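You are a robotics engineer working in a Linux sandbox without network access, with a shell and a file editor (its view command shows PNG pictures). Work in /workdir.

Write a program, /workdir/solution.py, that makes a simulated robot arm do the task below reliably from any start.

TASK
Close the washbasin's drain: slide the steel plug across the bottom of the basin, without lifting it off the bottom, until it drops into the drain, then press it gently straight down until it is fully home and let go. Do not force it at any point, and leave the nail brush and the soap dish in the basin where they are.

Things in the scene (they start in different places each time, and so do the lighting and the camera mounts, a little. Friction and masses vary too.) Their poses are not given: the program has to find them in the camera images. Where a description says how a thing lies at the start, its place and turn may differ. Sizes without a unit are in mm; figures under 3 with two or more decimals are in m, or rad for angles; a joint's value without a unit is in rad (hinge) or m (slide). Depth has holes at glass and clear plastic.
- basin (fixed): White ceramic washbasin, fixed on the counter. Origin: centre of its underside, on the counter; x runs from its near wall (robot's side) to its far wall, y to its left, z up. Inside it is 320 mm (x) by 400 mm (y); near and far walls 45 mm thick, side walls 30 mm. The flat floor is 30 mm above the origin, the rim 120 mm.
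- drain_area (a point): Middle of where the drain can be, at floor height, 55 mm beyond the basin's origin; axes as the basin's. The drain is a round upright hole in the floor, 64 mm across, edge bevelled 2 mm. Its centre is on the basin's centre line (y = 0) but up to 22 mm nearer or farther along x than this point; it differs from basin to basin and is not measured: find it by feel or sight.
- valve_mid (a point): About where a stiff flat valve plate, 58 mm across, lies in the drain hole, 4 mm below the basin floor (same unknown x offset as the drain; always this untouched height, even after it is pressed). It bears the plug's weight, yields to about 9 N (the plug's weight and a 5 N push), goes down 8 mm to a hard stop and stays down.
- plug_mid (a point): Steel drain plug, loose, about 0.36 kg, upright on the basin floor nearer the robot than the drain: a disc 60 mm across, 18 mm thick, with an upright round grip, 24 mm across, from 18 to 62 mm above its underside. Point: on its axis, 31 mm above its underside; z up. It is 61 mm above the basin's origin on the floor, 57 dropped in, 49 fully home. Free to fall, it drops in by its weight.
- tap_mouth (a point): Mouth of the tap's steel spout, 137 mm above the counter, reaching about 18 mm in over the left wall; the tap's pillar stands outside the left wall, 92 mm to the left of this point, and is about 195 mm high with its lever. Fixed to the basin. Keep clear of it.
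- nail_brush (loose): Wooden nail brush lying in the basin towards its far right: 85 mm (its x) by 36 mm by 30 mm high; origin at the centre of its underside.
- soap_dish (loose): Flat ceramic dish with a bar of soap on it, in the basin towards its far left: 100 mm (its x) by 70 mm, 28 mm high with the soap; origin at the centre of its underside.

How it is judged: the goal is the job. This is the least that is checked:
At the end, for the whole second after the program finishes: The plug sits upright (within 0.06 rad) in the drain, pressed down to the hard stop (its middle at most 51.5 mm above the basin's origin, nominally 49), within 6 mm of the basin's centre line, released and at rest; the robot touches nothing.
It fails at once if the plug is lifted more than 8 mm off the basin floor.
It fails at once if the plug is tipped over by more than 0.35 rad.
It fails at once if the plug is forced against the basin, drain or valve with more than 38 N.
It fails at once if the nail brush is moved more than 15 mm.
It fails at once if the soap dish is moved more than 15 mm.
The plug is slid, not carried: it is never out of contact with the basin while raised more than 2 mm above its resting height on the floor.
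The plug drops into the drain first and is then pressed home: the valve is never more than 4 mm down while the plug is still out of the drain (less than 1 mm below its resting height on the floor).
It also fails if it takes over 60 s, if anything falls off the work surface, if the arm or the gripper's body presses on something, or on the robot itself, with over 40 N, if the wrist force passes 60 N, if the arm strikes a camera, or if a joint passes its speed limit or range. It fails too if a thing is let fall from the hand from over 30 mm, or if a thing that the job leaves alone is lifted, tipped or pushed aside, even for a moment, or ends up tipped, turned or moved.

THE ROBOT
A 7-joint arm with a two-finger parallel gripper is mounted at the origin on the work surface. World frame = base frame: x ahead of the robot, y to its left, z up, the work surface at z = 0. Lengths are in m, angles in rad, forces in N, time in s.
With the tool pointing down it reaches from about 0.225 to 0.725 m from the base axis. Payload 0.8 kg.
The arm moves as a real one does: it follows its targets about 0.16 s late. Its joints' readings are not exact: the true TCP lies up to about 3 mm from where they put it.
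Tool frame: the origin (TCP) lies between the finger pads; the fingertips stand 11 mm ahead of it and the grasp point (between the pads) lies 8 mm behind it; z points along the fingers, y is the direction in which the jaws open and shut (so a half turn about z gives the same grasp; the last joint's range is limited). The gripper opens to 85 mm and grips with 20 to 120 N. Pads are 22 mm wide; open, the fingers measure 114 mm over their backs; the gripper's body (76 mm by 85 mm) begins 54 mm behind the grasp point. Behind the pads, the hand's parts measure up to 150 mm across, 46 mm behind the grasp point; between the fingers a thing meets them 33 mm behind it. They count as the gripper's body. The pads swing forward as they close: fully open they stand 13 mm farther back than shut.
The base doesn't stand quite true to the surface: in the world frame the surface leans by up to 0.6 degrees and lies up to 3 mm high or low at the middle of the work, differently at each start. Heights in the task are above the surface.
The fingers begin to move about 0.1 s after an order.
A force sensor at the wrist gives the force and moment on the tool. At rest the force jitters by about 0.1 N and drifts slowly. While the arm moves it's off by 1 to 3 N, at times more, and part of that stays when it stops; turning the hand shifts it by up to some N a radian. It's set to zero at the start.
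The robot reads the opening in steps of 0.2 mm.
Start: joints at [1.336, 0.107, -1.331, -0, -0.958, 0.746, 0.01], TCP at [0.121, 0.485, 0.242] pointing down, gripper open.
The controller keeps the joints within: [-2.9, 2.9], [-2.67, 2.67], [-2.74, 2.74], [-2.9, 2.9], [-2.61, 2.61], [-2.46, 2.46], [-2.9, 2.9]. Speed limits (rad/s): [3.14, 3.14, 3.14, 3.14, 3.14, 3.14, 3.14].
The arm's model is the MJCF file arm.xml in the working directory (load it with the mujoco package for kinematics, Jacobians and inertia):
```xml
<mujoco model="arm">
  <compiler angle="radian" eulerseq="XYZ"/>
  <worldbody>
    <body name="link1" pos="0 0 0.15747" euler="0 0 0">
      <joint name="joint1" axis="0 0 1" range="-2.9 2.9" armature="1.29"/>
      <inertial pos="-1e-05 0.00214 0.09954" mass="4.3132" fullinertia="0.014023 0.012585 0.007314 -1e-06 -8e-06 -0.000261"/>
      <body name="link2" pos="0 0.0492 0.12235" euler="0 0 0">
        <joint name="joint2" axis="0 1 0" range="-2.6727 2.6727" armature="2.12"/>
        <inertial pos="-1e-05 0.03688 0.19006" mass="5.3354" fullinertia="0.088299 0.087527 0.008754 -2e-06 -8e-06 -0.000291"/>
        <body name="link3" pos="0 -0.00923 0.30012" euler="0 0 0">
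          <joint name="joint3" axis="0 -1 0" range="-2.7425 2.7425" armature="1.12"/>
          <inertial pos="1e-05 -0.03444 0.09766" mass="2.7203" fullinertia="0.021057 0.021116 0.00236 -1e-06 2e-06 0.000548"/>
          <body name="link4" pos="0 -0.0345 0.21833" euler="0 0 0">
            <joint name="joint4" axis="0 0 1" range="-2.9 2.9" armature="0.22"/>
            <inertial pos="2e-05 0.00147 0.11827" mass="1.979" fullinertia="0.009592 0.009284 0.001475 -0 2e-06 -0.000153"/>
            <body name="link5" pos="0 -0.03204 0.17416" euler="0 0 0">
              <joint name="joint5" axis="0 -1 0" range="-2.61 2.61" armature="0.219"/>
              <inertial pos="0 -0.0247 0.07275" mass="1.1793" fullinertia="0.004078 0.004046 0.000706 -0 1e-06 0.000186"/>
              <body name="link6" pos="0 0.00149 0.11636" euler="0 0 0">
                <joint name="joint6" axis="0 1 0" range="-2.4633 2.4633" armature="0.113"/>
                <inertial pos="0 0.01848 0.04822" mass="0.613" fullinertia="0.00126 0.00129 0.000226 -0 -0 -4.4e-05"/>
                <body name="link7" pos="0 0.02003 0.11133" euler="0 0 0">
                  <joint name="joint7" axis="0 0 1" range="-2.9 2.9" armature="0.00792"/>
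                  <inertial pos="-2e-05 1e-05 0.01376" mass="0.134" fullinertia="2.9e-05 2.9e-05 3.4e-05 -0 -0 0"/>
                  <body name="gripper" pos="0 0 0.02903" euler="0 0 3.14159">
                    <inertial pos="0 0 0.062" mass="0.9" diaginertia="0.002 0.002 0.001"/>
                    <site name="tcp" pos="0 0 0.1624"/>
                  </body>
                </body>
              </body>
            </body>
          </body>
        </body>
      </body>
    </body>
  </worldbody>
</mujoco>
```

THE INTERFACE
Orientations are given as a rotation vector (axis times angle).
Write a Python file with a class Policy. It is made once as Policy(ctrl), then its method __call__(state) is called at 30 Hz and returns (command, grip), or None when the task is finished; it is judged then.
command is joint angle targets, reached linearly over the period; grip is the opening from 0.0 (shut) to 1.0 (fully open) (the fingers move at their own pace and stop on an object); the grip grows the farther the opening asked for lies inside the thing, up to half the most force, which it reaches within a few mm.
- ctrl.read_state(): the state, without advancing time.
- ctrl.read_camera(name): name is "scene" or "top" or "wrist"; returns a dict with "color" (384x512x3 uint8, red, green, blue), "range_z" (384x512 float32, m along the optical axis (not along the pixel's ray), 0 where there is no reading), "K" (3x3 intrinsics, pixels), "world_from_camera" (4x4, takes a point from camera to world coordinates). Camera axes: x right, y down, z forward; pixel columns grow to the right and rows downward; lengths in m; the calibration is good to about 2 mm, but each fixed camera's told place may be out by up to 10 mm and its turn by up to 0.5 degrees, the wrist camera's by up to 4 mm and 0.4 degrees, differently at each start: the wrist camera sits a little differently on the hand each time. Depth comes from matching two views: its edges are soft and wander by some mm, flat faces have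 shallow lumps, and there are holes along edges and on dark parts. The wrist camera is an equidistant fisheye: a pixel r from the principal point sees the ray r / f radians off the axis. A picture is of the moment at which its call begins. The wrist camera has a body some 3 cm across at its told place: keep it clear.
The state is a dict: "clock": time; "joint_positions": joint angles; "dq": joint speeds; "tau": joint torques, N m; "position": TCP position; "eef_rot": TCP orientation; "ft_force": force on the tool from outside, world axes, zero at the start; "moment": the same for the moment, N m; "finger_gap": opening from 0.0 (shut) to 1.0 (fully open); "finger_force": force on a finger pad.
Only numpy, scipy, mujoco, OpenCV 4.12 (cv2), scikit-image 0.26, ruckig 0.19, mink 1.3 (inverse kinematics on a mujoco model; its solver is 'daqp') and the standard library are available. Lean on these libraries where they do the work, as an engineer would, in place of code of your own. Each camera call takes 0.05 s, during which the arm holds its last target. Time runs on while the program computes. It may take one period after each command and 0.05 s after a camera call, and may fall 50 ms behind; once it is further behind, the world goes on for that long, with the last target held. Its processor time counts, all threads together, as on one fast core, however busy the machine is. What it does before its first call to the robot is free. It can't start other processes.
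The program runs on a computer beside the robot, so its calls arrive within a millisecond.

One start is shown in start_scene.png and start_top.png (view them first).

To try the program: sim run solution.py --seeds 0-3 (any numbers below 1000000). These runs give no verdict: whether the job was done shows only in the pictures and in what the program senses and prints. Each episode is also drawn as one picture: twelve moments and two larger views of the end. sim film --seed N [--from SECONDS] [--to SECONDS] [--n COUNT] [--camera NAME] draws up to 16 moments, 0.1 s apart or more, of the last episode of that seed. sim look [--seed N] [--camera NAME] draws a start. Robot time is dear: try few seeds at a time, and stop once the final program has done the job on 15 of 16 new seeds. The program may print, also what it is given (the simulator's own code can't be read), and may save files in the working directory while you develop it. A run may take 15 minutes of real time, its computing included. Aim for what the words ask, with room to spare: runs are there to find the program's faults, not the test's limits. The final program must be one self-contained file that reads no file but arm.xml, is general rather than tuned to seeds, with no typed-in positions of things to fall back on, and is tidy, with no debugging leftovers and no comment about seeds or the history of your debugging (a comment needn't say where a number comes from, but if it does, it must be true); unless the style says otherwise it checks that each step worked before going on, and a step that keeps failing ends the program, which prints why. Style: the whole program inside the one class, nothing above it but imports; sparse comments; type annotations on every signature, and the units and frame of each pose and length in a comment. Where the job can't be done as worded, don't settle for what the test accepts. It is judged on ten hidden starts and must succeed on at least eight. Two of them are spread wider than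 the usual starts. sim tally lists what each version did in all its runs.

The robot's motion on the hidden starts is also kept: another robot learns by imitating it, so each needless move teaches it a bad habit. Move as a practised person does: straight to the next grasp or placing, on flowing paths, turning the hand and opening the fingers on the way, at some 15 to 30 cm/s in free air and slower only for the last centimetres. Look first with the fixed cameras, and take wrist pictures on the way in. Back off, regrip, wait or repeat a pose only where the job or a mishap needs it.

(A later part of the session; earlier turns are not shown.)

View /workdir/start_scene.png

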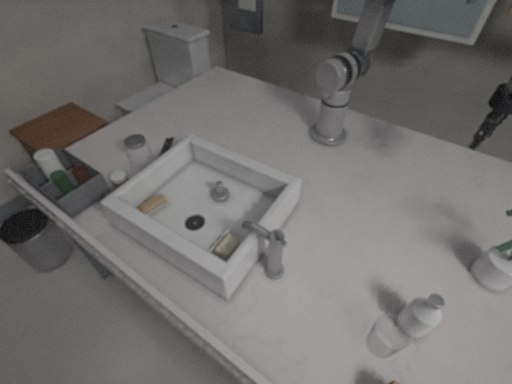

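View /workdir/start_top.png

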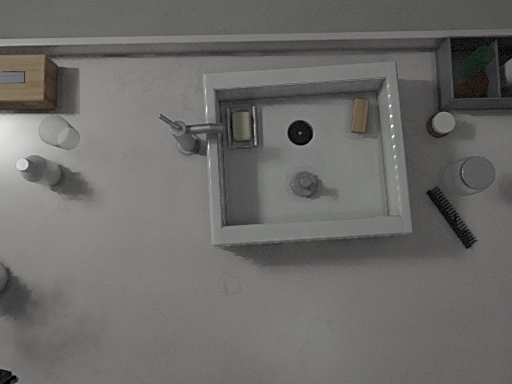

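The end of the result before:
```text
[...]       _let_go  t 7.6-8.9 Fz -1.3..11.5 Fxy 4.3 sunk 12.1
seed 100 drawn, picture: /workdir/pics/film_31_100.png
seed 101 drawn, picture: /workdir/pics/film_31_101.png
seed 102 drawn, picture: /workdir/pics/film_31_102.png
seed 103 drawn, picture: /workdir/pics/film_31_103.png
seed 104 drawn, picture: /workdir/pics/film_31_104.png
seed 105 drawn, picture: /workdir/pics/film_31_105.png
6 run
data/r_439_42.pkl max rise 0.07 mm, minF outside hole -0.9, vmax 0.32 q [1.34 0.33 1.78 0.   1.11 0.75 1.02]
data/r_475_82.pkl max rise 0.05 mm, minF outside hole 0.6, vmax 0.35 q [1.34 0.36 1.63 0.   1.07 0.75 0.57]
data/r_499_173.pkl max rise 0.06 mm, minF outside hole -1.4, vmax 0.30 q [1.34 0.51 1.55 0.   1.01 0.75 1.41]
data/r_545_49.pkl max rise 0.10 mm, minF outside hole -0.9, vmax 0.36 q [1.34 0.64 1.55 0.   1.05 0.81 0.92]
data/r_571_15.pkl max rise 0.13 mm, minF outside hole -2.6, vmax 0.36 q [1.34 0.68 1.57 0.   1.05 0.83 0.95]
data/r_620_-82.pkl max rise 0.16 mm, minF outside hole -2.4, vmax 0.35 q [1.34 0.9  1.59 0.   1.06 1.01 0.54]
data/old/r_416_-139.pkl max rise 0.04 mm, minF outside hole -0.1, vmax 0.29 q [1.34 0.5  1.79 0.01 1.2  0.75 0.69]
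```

```bash
cd /workdir; cat > dev/ik.py <<'E'
import sys,pickle,glob,numpy as np
sys.path.insert(0,'.');from solution import Policy
st=pickle.load(open(glob.glob('data/s_0*')[0],'rb'))['state']
for goal in ([.77,0,.07,0],[.7,-.3,.07,1.9],[.28,-.25,.07,.8],[.28,0,.07,0],[.6,.35,.07,-1.95],[.6,-.3,.07,2.0]):
    p=Policy(None);p.state=st;p._take_over();p._rest();g=np.array(goal,float);Q=[];E=[]
    for i in range(200):
        gg=g.copy()
        if np.linalg.norm(p.pose[:2]-g[:2])>.11: gg[2]=p.pose[2]
        Q.append(p._glide(gg)[0]);E.append(np.linalg.norm(p.arm.get_transform_frame_to_world('tcp','site').translation()-p.pose[:3]))
    print(goal,'err mm %.2f'%(max(E)*1000),'q',Q[-1].round(2),'max speed',(np.abs(np.diff(Q,axis=0)).max()*30).round(2))
E
python dev/ik.py; sed -n 1,275p solution.py; awk 'length>120' solution.py
```

```text
[0.77, 0, 0.07, 0] err mm 0.00 q [ 0.01  1.13 -0.42 -0.   -0.44  1.16  0.01] max speed 1.42
[0.7, -0.3, 0.07, 1.9] err mm 0.00 q [-0.4   1.08 -0.48 -0.   -0.48  1.11 -2.3 ] max speed 1.41
[0.28, -0.25, 0.07, 0.8] err mm 0.00 q [-0.72 -0.16 -1.97 -0.   -0.95  0.37 -1.52] max speed 1.21
[0.28, 0, 0.07, 0] err mm 0.00 q [ 0.02 -0.51 -2.23 -0.   -1.09  0.33  0.02] max speed 1.03
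[0.6, 0.35, 0.07, -1.95] err mm 0.00 q [ 0.54  0.81 -0.86 -0.   -0.63  0.85  2.49] max speed 1.22
[0.6, -0.3, 0.07, 2.0] err mm 0.00 q [-0.46  0.73 -0.97 -0.   -0.66  0.78 -2.46] max speed 1.09
from collections.abc import Generator
from typing import Any

import cv2
import mink
import mujoco
import numpy as np
import ruckig
from scipy.optimize import least_squares
from scipy.spatial import cKDTree
from scipy.spatial.transform import Rotation


class Policy:
    """Slides the plug over the basin floor into the drain and presses it home.

    Lengths are in m, angles in rad, forces in N, times in s. Points are in the world
    frame unless marked otherwise. A hand pose is the TCP's (x, y, z, yaw), pointing down.
    """

    Command = tuple[np.ndarray, float]
    Steps = Generator[Command, None, None]

    DT = 1 / 30
    ATTEMPTS = 3

    # Half extents of the basin's inside, and the middle of where the drain can be: basin xy, m.
    INNER = np.array([0.160, 0.200])
    DRAIN_AREA = np.array([0.055, 0.0])
    # Heights above the basin floor, m.
    COUNTER, RIM = -0.030, 0.090
    DISC_TOP, GRIP_TOP = 0.018, 0.062
    GRASP_Z, HOVER_Z, CLEAR_Z = 0.050, 0.085, 0.120
    # Radii, and depths below the basin floor, m.
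    DISC_R, DRAIN_R = 0.030, 0.032
    DROPPED, VALVE_DEPTH, HOME_DEPTH = 0.003, 0.004, 0.012
    # Half extents of the finger links at rim height (tool x, y) and finger gaps, m.
    HAND = np.array([0.016, 0.056])
    GAP_FULL, GAP_OPEN, GAP_GRIP, GRIP_WIDTH = 0.085, 0.040, 0.019, 0.024
    # Pushes on top of the plug's own weight, N.
    SLIDE_PUSH, STOP_PUSH, PRESS_PUSH, FORCE_LIMIT = 3.0, 10.5, 15.0, 25.0
    ADMITTANCE = 0.001  # m/s per N

    def __init__(self, ctrl: Any) -> None:
        self.ctrl = ctrl
        model = mujoco.MjModel.from_xml_path("arm.xml")
        self.arm = mink.Configuration(model)
        self.tcp_task = mink.FrameTask("tcp", "site", position_cost=1.0, orientation_cost=0.3)
        self.damping = mink.DampingTask(model, 0.003 * np.array([1, 1, 1, 5, 1, 1, 1]))
        self.limits = [mink.ConfigurationLimit(model, min_distance_from_limits=0.05)]

        # Height is steered apart from x, y and yaw, so that paths curve into descents.
        self.gliders = [self._glider([0, 1, 3], [0.26, 0.26, 1.5], [0.5, 0.5, 3.0]),
                        self._glider([2], [0.16], [0.4])]

        self.state: dict[str, Any] = {}
        self.pose = np.zeros(4)  # commanded hand pose
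        self.tilt = np.zeros(3)  # commanded lean off the vertical, world rotation vector
        self.gap = self.GAP_OPEN
        self.tare = np.zeros(3)
        self.rays: dict[str, np.ndarray] = {}  # camera frame, per unit of depth
        self.basin_xy, self.basin_axes = np.zeros(2), np.eye(2)
        self.floor = np.zeros(3)  # world z = floor @ (x, y, 1)
        self.plug, self.drain = np.zeros(2), np.zeros(2)  # world xy
        self.held_at = np.zeros(2)  # gripped plug's world xy less the TCP's
        self.sunk = 0.0  # plug's underside below the floor, m
        self.seen_close = False
        self.yaw = 0.0  # the hand's, for the whole job
        self.bulge = 0.0  # leftward bow of the slide, as a share of its length
        self.steps = self._job()

    def __call__(self, state: dict[str, Any]) -> Command | None:
        self.state = state
        try:
            return next(self.steps, None)
        except RuntimeError as error:
            print(f"Stopped: {error}")
            return None

    # The job

    def _job(self) -> Steps:
        self._take_over()
        self._survey()
        for _ in range(self.ATTEMPTS):
            trouble = "the plug is not fully home"
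            try:
                yield from self._reach()
                yield from self._grasp()
                if self.sunk < self.DROPPED:
                    yield from self._slide()
                yield from self._press()
            except RuntimeError as error:
                trouble = str(error)
            yield from self._let_go()
            if self._look() and self.sunk > self.HOME_DEPTH - 0.002:
                print(f"Done: the plug sits {self.sunk * 1000:.1f} mm down in the drain.")
                return
            print(f"Attempt failed: {trouble}")
        raise RuntimeError(f"{trouble}, after {self.ATTEMPTS} attempts")

    def _reach(self) -> Steps:
        """Arcs over the rim and down around the plug's grip, looking twice on the way."""
        look_heights = [np.inf, self.CLEAR_Z + 0.015]  # TCP above the floor
        height, misses = self.pose[2] - self._floor_z(self.plug), 0
        self._rest()
        self.tare = self.state["ft_force"].copy()
        for _ in self._ticks(10.0, "the hand did not reach the plug"):
            floor = self._floor_z(self.plug)
            off = np.linalg.norm(self._tcp()[:2] - self.plug)
            ahead = Rotation.from_rotvec(self.state["eef_rot"]).apply([1.0, 0.0, 0.0])[:2]
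            in_view = off < 0.10 and (self.plug - self._tcp()[:2]) @ ahead > -0.02
            if look_heights and in_view and self._tcp()[2] - floor < look_heights[0]:
                if self._look():
                    look_heights.pop(0)
                elif (misses := misses + 1) > 4:
                    raise RuntimeError("the wrist camera cannot find the plug")
            to_go = np.linalg.norm(self.pose[:2] - self.plug)
            if to_go < 0.11:
                height = min(height, self.CLEAR_Z)
            if len(look_heights) < 2 and to_go < 0.02:
                height = min(height, self.HOVER_Z)
            if not look_heights and off < 0.004:
                height = self.GRASP_Z - self.sunk
            goal = np.r_[self.plug, floor + height, self.yaw]
            yield self._glide(goal)

            force = self._force()
            if np.linalg.norm(force) > 12.0:
                raise RuntimeError("the hand met something on its way to the plug")
            if self._tcp()[2] > floor + self.HOVER_Z:
                self.tare += 0.1 * force
            if height < self.HOVER_Z and np.linalg.norm(self._tcp() - goal[:3]) < 0.002:
                return

    def _grasp(self) -> Steps:
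        self.gap = self.GAP_GRIP
        free_forces = []
        for _ in self._ticks(1.5, "the fingers did not close on the plug's grip"):
            gap = self.state["finger_gap"] * self.GAP_FULL
            if gap > self.GAP_OPEN - 0.003:
                free_forces.append(self.state["ft_force"])
                self.tare = np.mean(free_forces[-4:], axis=0)
            elif self.state["finger_force"] > 15.0 and gap < self.GRIP_WIDTH + 0.003:
                self.held_at = self.plug - self._tcp()[:2]
                return
            yield self._command()

    def _slide(self) -> Steps:
        """Slides the plug under a light push until it sinks onto the valve."""
        for _ in self._ticks(2.0, "the floor was not felt under the plug"):
            if self._force()[2] > 0.5 * self.SLIDE_PUSH:
                break
            yield self._bear_down(self.SLIDE_PUSH)

        start, shift, looked = self.pose[:2].copy(), self.drain - self.plug, False
        duration = 0.7 + np.linalg.norm(shift) / 0.10
        level = self._tcp()[2] + self.sunk  # TCP z with the plug on the floor
        for time in self._ticks(duration + 8.0, "the plug did not drop into the drain"):
            off = np.linalg.norm(self.drain - self.plug)
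            if not looked and off < 0.09:  # one picture of both cancels the camera's mounting error
                looked = True
                if self._look():
                    self.held_at = self.plug - self._tcp()[:2]
            if off > 0.015:
                level = self._tcp()[2]
            self.sunk = level - self._tcp()[2]
            if self.sunk > self.DROPPED:
                return

            shift += 0.2 * (self.drain - self.held_at - start - shift)
            u = min(time / duration, 1.0)
            self.pose[:2] = start + self._bow(shift, self.bulge, u**3 * (10 - 15 * u + 6 * u**2))
            # If it stays up, feel for the hole on a widening spiral.
            search = max(time - duration - 1.5, 0.0)
            self.pose[:2] += 0.0012 * search * np.array([np.cos(4 * search), np.sin(4 * search)])
            yield self._bear_down(self.SLIDE_PUSH)

    def _press(self) -> Steps:
        level = self._tcp()[2] + self.sunk
        for _ in self._ticks(5.0, "the plug did not go down to the stop"):
            self.sunk = level - self._tcp()[2]
            force = self._force()
            if force[2] > self.STOP_PUSH and self.sunk > self.HOME_DEPTH - 0.0015:
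                return
            self.pose[:2] += 0.5 * self.ADMITTANCE * force[:2] * self.DT  # yield to the hole's wall
            yield self._bear_down(self.PRESS_PUSH)

    def _let_go(self) -> Steps:
        """Eases off, opens the fingers and rises clear of the rim."""
        self.pose[2] = self._tcp()[2] + 0.001
        for _ in range(3):
            yield self._command()
        self.gap = self.GAP_OPEN
        for _ in self._ticks(2.0, "the fingers did not open"):
            if self.state["finger_gap"] * self.GAP_FULL > self.GRIP_WIDTH + 0.005:
                break
            yield self._command()
        self._rest()
        goal = self.pose.copy()
        goal[2] = max(goal[2], self._floor_z(goal[:2]) + self.CLEAR_Z)
        for _ in self._ticks(3.0, "the hand did not come clear"):
            if self._tcp()[2] > goal[2] - 0.003:
                return
            yield self._glide(goal)

    # Motion

    def _take_over(self) -> None:
        self.arm.update(self.state["joint_positions"])
        turn = Rotation.from_rotvec(self.state["eef_rot"])
        ahead = turn.apply([1.0, 0.0, 0.0])
        self.pose = np.r_[self._tcp(), np.arctan2(ahead[1], ahead[0])]
        self.tilt = (turn * Rotation.from_euler("xz", [np.pi, self.pose[3]]).inv()).as_rotvec()

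    def _ticks(self, limit: float, why: str) -> Generator[float, None, None]:
        """Counts off control periods, in s, and fails once the limit has passed."""
        yield from np.arange(self.DT, limit, self.DT)
        raise RuntimeError(why)

    def _tcp(self) -> np.ndarray:
        return np.asarray(self.state["position"])

    def _force(self) -> np.ndarray:
        return self.state["ft_force"] - self.tare

    def _command(self) -> Command:
        self.tilt *= 0.9
        turn = Rotation.from_rotvec(self.tilt) * Rotation.from_euler("xz", [np.pi, self.pose[3]])
        self.tcp_task.set_target(mink.SE3(np.r_[turn.as_quat(scalar_first=True), self.pose[:3]]))
        for _ in range(2):
            speeds = mink.solve_ik(self.arm, [self.tcp_task, self.damping], self.DT, "daqp", limits=self.limits)
            self.arm.integrate_inplace(speeds, self.DT)
        return self.arm.q.copy(), self.gap / self.GAP_FULL

    def _glider(self, axes: list[int], speeds: list[float], accelerations: list[float]) -> tuple:
        """A trajectory generator for some axes of the hand pose, with limits per s and per s^2."""
        motion = ruckig.InputParameter(len(axes))
        motion.synchronization = ruckig.Synchronization.Phase
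        motion.max_velocity, motion.max_acceleration = speeds, accelerations
        motion.max_jerk = [5 * limit for limit in accelerations]
        return axes, ruckig.Ruckig(len(axes), self.DT), motion, ruckig.OutputParameter(len(axes))

    def _rest(self) -> None:
        for axes, _, motion, _ in self.gliders:
            motion.current_position = self.pose[axes].tolist()
            motion.current_velocity = motion.current_acceleration = [0.0] * len(axes)

    def _glide(self, goal: np.ndarray) -> Command:
        """One jerk-limited step towards a hand pose."""
        for axes, generator, motion, sample in self.gliders:
            motion.target_position = goal[axes].tolist()
            generator.update(motion, sample)
            sample.pass_to_input(motion)
            self.pose[axes] = sample.new_position
        return self._command()

    def _bear_down(self, push: float) -> Command:
        """One step of regulating the downward push (N) on the gripped plug."""
        force = self._force()
        if np.linalg.norm(force) > self.FORCE_LIMIT:
            raise RuntimeError("the plug met too much resistance")
        self.pose[2] += self.ADMITTANCE * (force[2] - push) * self.DT
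        if force[2] < -1.5:  # the hand has begun to carry the plug: let it down at once
            self.pose[2] = min(self.pose[2], self._tcp()[2] - 0.002)
        self.plug = self._tcp()[:2] + self.held_at
        return self._command()

    # Planning

    @staticmethod
    def _bow(shift: np.ndarray, bulge: float, share: float | np.ndarray) -> np.ndarray:
        """World xy offset a share of the way along a shift that is bowed to its left."""
        left = np.array([-shift[1], shift[0]])
        return np.multiply.outer(share, shift) + np.multiply.outer(4 * share * (1 - share) * bulge, left)
```

```bash
cd /workdir; python - <<'E'
s=open('solution.py').read()
def rep(a,b):
    global s
    assert s.count(a)==1,a
    s=s.replace(a,b)
rep("        self.gap = self.GAP_OPEN\n        self.tare = np.zeros(3)\n","        self.gap = self.GAP_OPEN  # commanded finger gap, m\n        self.tare = np.zeros(3)  # unloaded wrist force, world axes, N\n")
rep("np.zeros(2), np.eye(2)\n","np.zeros(2), np.eye(2)  # basin frame in world xy\n")
rep("# the hand's, for the whole job","# the hand's world yaw for the whole job, rad")
rep("[np.inf, self.CLEAR_Z + 0.015]  # TCP above the floor","[np.inf, self.CLEAR_Z + 0.015]  # TCP above the floor, m")
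rep("    Steps = Generator[Command, None, None]\n","    Steps = Generator[Command, None, None]\n    Glider = tuple[list[int], ruckig.Ruckig, ruckig.InputParameter, ruckig.OutputParameter]\n")
rep("accelerations: list[float]) -> tuple:","accelerations: list[float]) -> Glider:")
rep("    DT = 1 / 30\n","    DT = 1 / 30  # s\n")
rep("    # Half extents of the finger links at rim height (tool x, y) and finger gaps, m.","    # Half extents of the finger links at rim height (tool xy), finger gaps and the grip's width, m.")
rep("    # Heights above the basin floor, m.","    # Heights above the basin floor, m; the last three are the TCP's.")
open('solution.py','w').write(s)
E
sim run solution.py --seeds 200-207 | grep -v "printed"; sim run solution.py --seeds 208-215 | grep -v printed
```

```text
seed 200: ran (9.98 s)
  peaks (forces smoothed over 0.04 s; joint_speed as a share of its limit): {'wrist_N': 11.96, 'joint_speed': 0.27}
    Done: the plug sits 11.7 mm down in the drain.
seed 201: ran (10.02 s)
  peaks (forces smoothed over 0.04 s; joint_speed as a share of its limit): {'wrist_N': 10.92, 'joint_speed': 0.27}
    Done: the plug sits 11.8 mm down in the drain.
seed 202: ran (10.28 s)
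  peaks (forces smoothed over 0.04 s; joint_speed as a share of its limit): {'wrist_N': 12.61, 'joint_speed': 0.27}
    Done: the plug sits 11.6 mm down in the drain.
seed 203: ran (10.18 s)
  peaks (forces smoothed over 0.04 s; joint_speed as a share of its limit): {'wrist_N': 11.28, 'joint_speed': 0.27}
    Done: the plug sits 11.8 mm down in the drain.
seed 204: ran (9.88 s)
  peaks (forces smoothed over 0.04 s; joint_speed as a share of its limit): {'wrist_N': 11.15, 'joint_speed': 0.27}
    Done: the plug sits 11.9 mm down in the drain.
seed 205: ran (10.38 s)
  peaks (forces smoothed over 0.04 s; joint_speed as a share of its limit): {'wrist_N': 12.34, 'joint_speed': 0.27}
    Done: the plug sits 11.8 mm down in the drain.
seed 206: ran (10.12 s)
  peaks (forces smoothed over 0.04 s; joint_speed as a share of its limit): {'wrist_N': 11.76, 'joint_speed': 0.27}
    Done: the plug sits 11.8 mm down in the drain.
seed 207: ran (9.92 s)
  peaks (forces smoothed over 0.04 s; joint_speed as a share of its limit): {'wrist_N': 11.52, 'joint_speed': 0.27}
    Done: the plug sits 11.8 mm down in the drain.
seed 200 drawn, picture: /workdir/pics/film_39_200.png
seed 201 drawn, picture: /workdir/pics/film_39_201.png
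seed 202 drawn, picture: /workdir/pics/film_39_202.png
seed 203 drawn, picture: /workdir/pics/film_39_203.png
seed 204 drawn, picture: /workdir/pics/film_39_204.png
seed 205 drawn, picture: /workdir/pics/film_39_205.png
seed 206 drawn, picture: /workdir/pics/film_39_206.png
seed 207 drawn, picture: /workdir/pics/film_39_207.png
8 run
seed 208: ran (10.85 s)
  peaks (forces smoothed over 0.04 s; joint_speed as a share of its limit): {'wrist_N': 11.28, 'joint_speed': 0.27}
    Done: the plug sits 11.6 mm down in the drain.
seed 209: ran (9.48 s)
  peaks (forces smoothed over 0.04 s; joint_speed as a share of its limit): {'wrist_N': 11.4, 'joint_speed': 0.28}
    Done: the plug sits 11.8 mm down in the drain.
seed 210: ran (9.65 s)
  peaks (forces smoothed over 0.04 s; joint_speed as a share of its limit): {'wrist_N': 11.81, 'joint_speed': 0.26}
    Done: the plug sits 11.7 mm down in the drain.
seed 211: ran (10.02 s)
  peaks (forces smoothed over 0.04 s; joint_speed as a share of its limit): {'wrist_N': 12.95, 'joint_speed': 0.28}
    Done: the plug sits 11.7 mm down in the drain.
seed 212: ran (10.25 s)
  peaks (forces smoothed over 0.04 s; joint_speed as a share of its limit): {'wrist_N': 13.42, 'joint_speed': 0.27}
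    Done: the plug sits 11.8 mm down in the drain.
seed 213: ran (9.98 s)
  peaks (forces smoothed over 0.04 s; joint_speed as a share of its limit): {'wrist_N': 12.75, 'joint_speed': 0.27}
    Done: the plug sits 11.6 mm down in the drain.
seed 214: ran (10.55 s)
  peaks (forces smoothed over 0.04 s; joint_speed as a share of its limit): {'wrist_N': 11.84, 'joint_speed': 0.27}
    Done: the plug sits 11.7 mm down in the drain.
seed 215: ran (10.35 s)
  peaks (forces smoothed over 0.04 s; joint_speed as a share of its limit): {'wrist_N': 11.5, 'joint_speed': 0.27}
    Done: the plug sits 11.8 mm down in the drain.
seed 208 drawn, picture: /workdir/pics/film_47_208.png
seed 209 drawn, picture: /workdir/pics/film_47_209.png
seed 210 drawn, picture: /workdir/pics/film_47_210.png
seed 211 drawn, picture: /workdir/pics/film_47_211.png
seed 212 drawn, picture: /workdir/pics/film_47_212.png
seed 213 drawn, picture: /workdir/pics/film_47_213.png
seed 214 drawn, picture: /workdir/pics/film_47_214.png
seed 215 drawn, picture: /workdir/pics/film_47_215.png
8 run
```

```bash
cd /workdir; rm -f pics/look_*; python - <<'E'
import subprocess,cv2,numpy as np,glob
T=[];W=[]
for s in range(200,216):
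    f=subprocess.run(['sim','look','--seed',str(s),'--camera','top'],capture_output=True,text=True).stdout.split()[-1]
    a=cv2.imread(f);im=cv2.imread(glob.glob(f'pics/film_*_{s}.png')[0])
    b=cv2.resize(im[675:,600:],(512,384),interpolation=cv2.INTER_AREA)
    g=lambda x:cv2.cvtColor(x,cv2.COLOR_BGR2GRAY)
    T.append(np.dstack([g(b),g(b),g(a)])[50:320,40:470]);W.append(cv2.resize(im[675:,:600],(430,322))[20:240])
grid=lambda I:np.vstack([np.hstack(I[i:i+4]) for i in range(0,16,4)])
cv2.imwrite('pics/a.png',grid(T));cv2.imwrite('pics/b.png',grid(W))
E
sim tally | tail -25
```

View /workdir/pics/a.png

View /workdir/pics/b.png

```text
version 1, dev/grab.py: 16 runs, on seeds 0-7,9,11,13,20,27,30,32-33; peak wrist force 1 N, highest fall 0 mm, largest shift of a thing to be left alone 0 mm
version 2, dev/probe.py: 2 runs, on seeds 0,8; peak wrist force 2 N, highest fall 0 mm, largest shift of a thing to be left alone 0 mm
version 3, dev/logged.py: 1 runs, on seeds 0; peak wrist force 13 N, highest fall 0 mm, largest shift of a thing to be left alone 0 mm
version 4, dev/logged.py: 4 runs, on seeds 0,9,27,32; peak wrist force 13 N, highest fall 0 mm, largest shift of a thing to be left alone 0 mm
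version 5, dev/fault_a.py: 1 runs, on seeds 11; peak wrist force 12 N, highest fall 0 mm, largest shift of a thing to be left alone 0 mm
version 6, dev/fault_b.py: 1 runs, on seeds 20; peak wrist force 11 N, highest fall 0 mm, largest shift of a thing to be left alone 0 mm
version 7, dev/logged.py: 6 runs, on seeds 100-105; peak wrist force 12 N, highest fall 0 mm, largest shift of a thing to be left alone 0 mm
version 8, solution.py as it stands: 16 runs, on seeds 200-215; peak wrist force 13 N, highest fall 0 mm, largest shift of a thing to be left alone 0 mm
```

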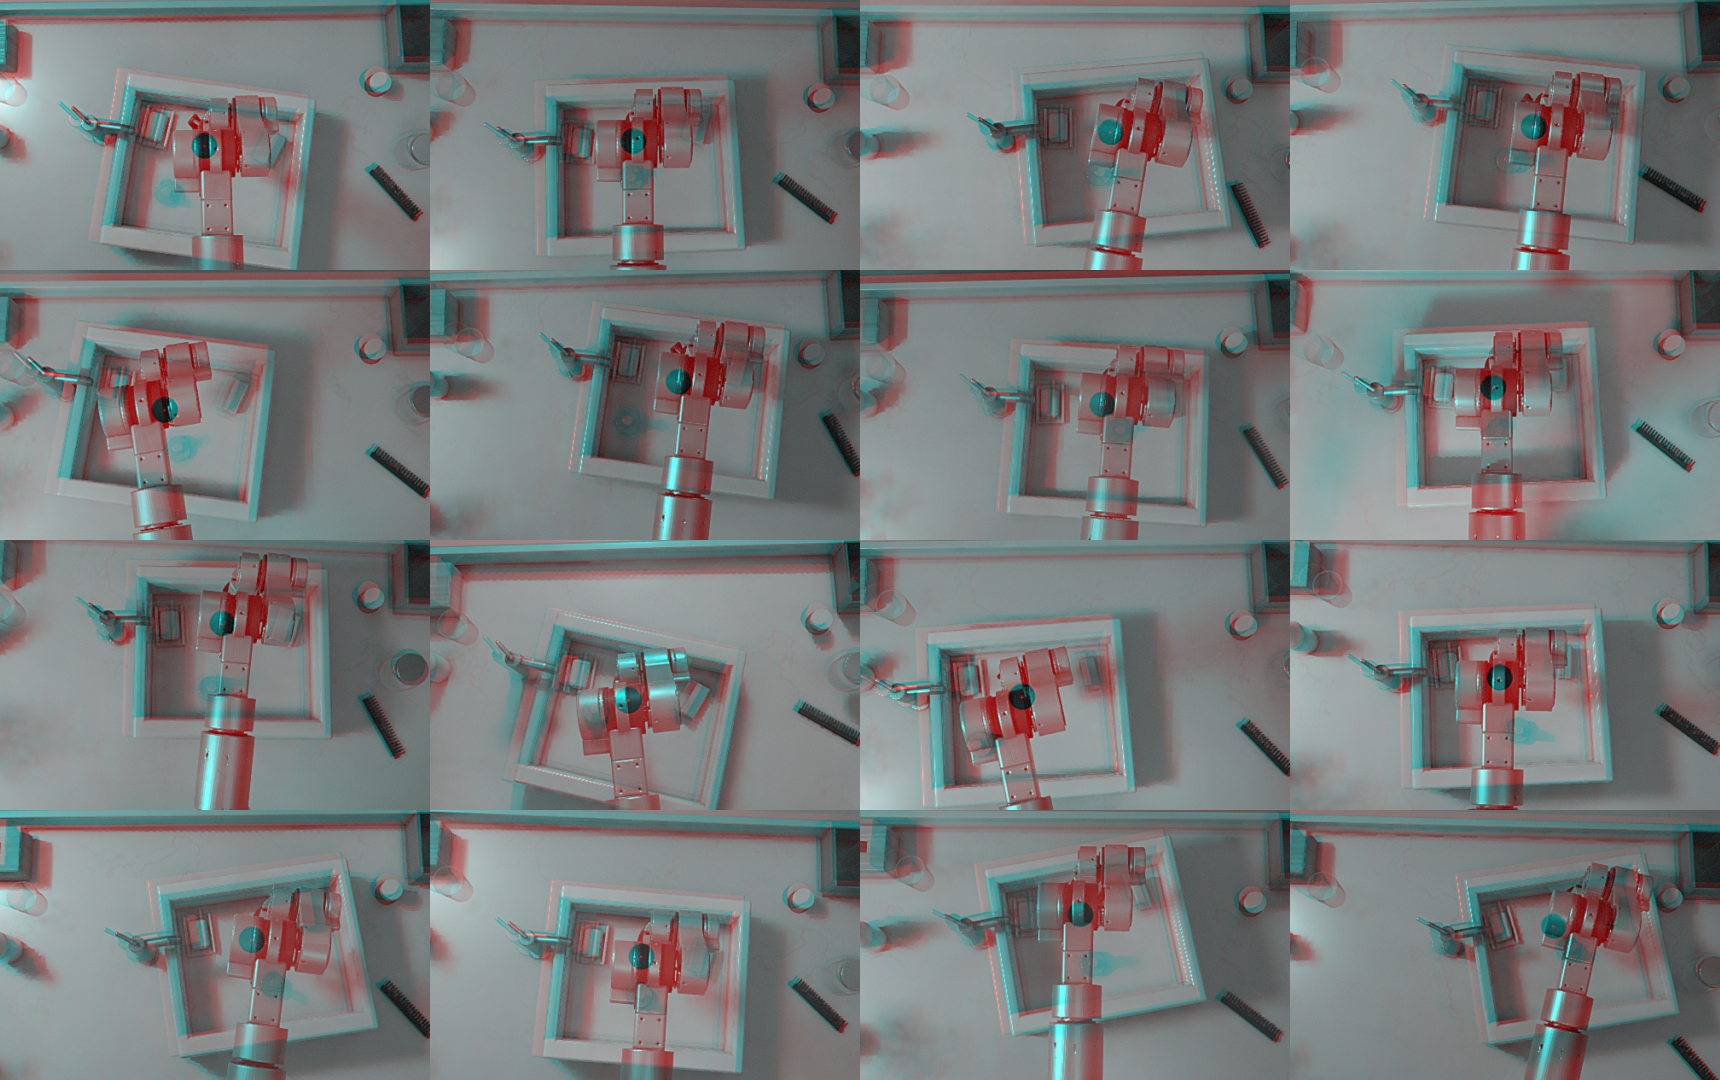

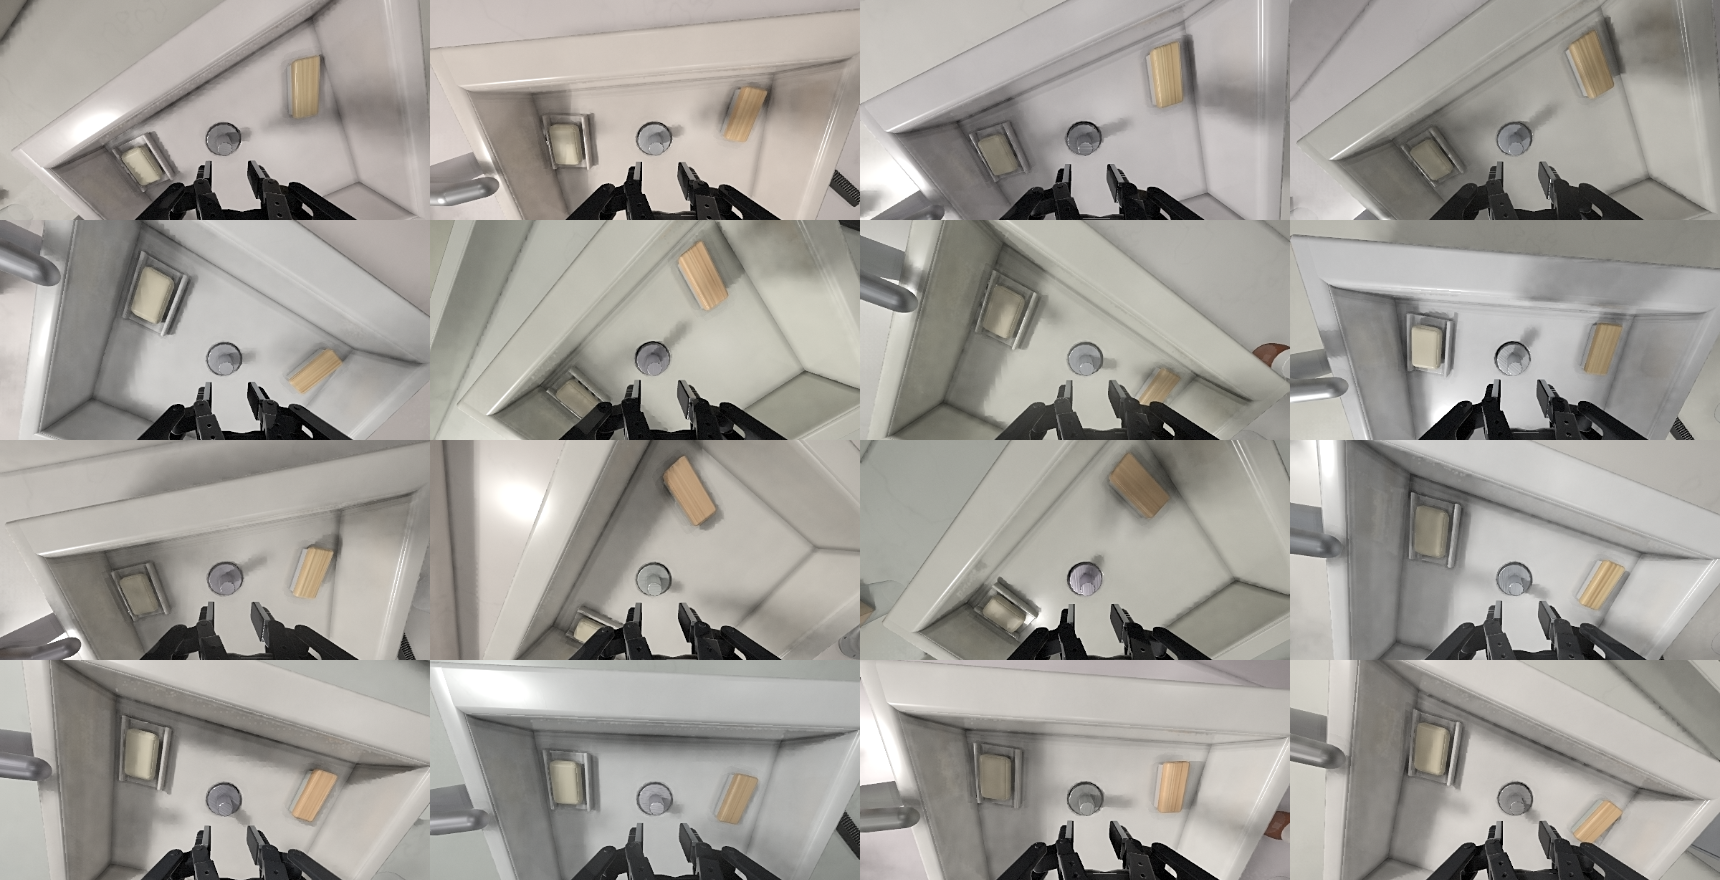

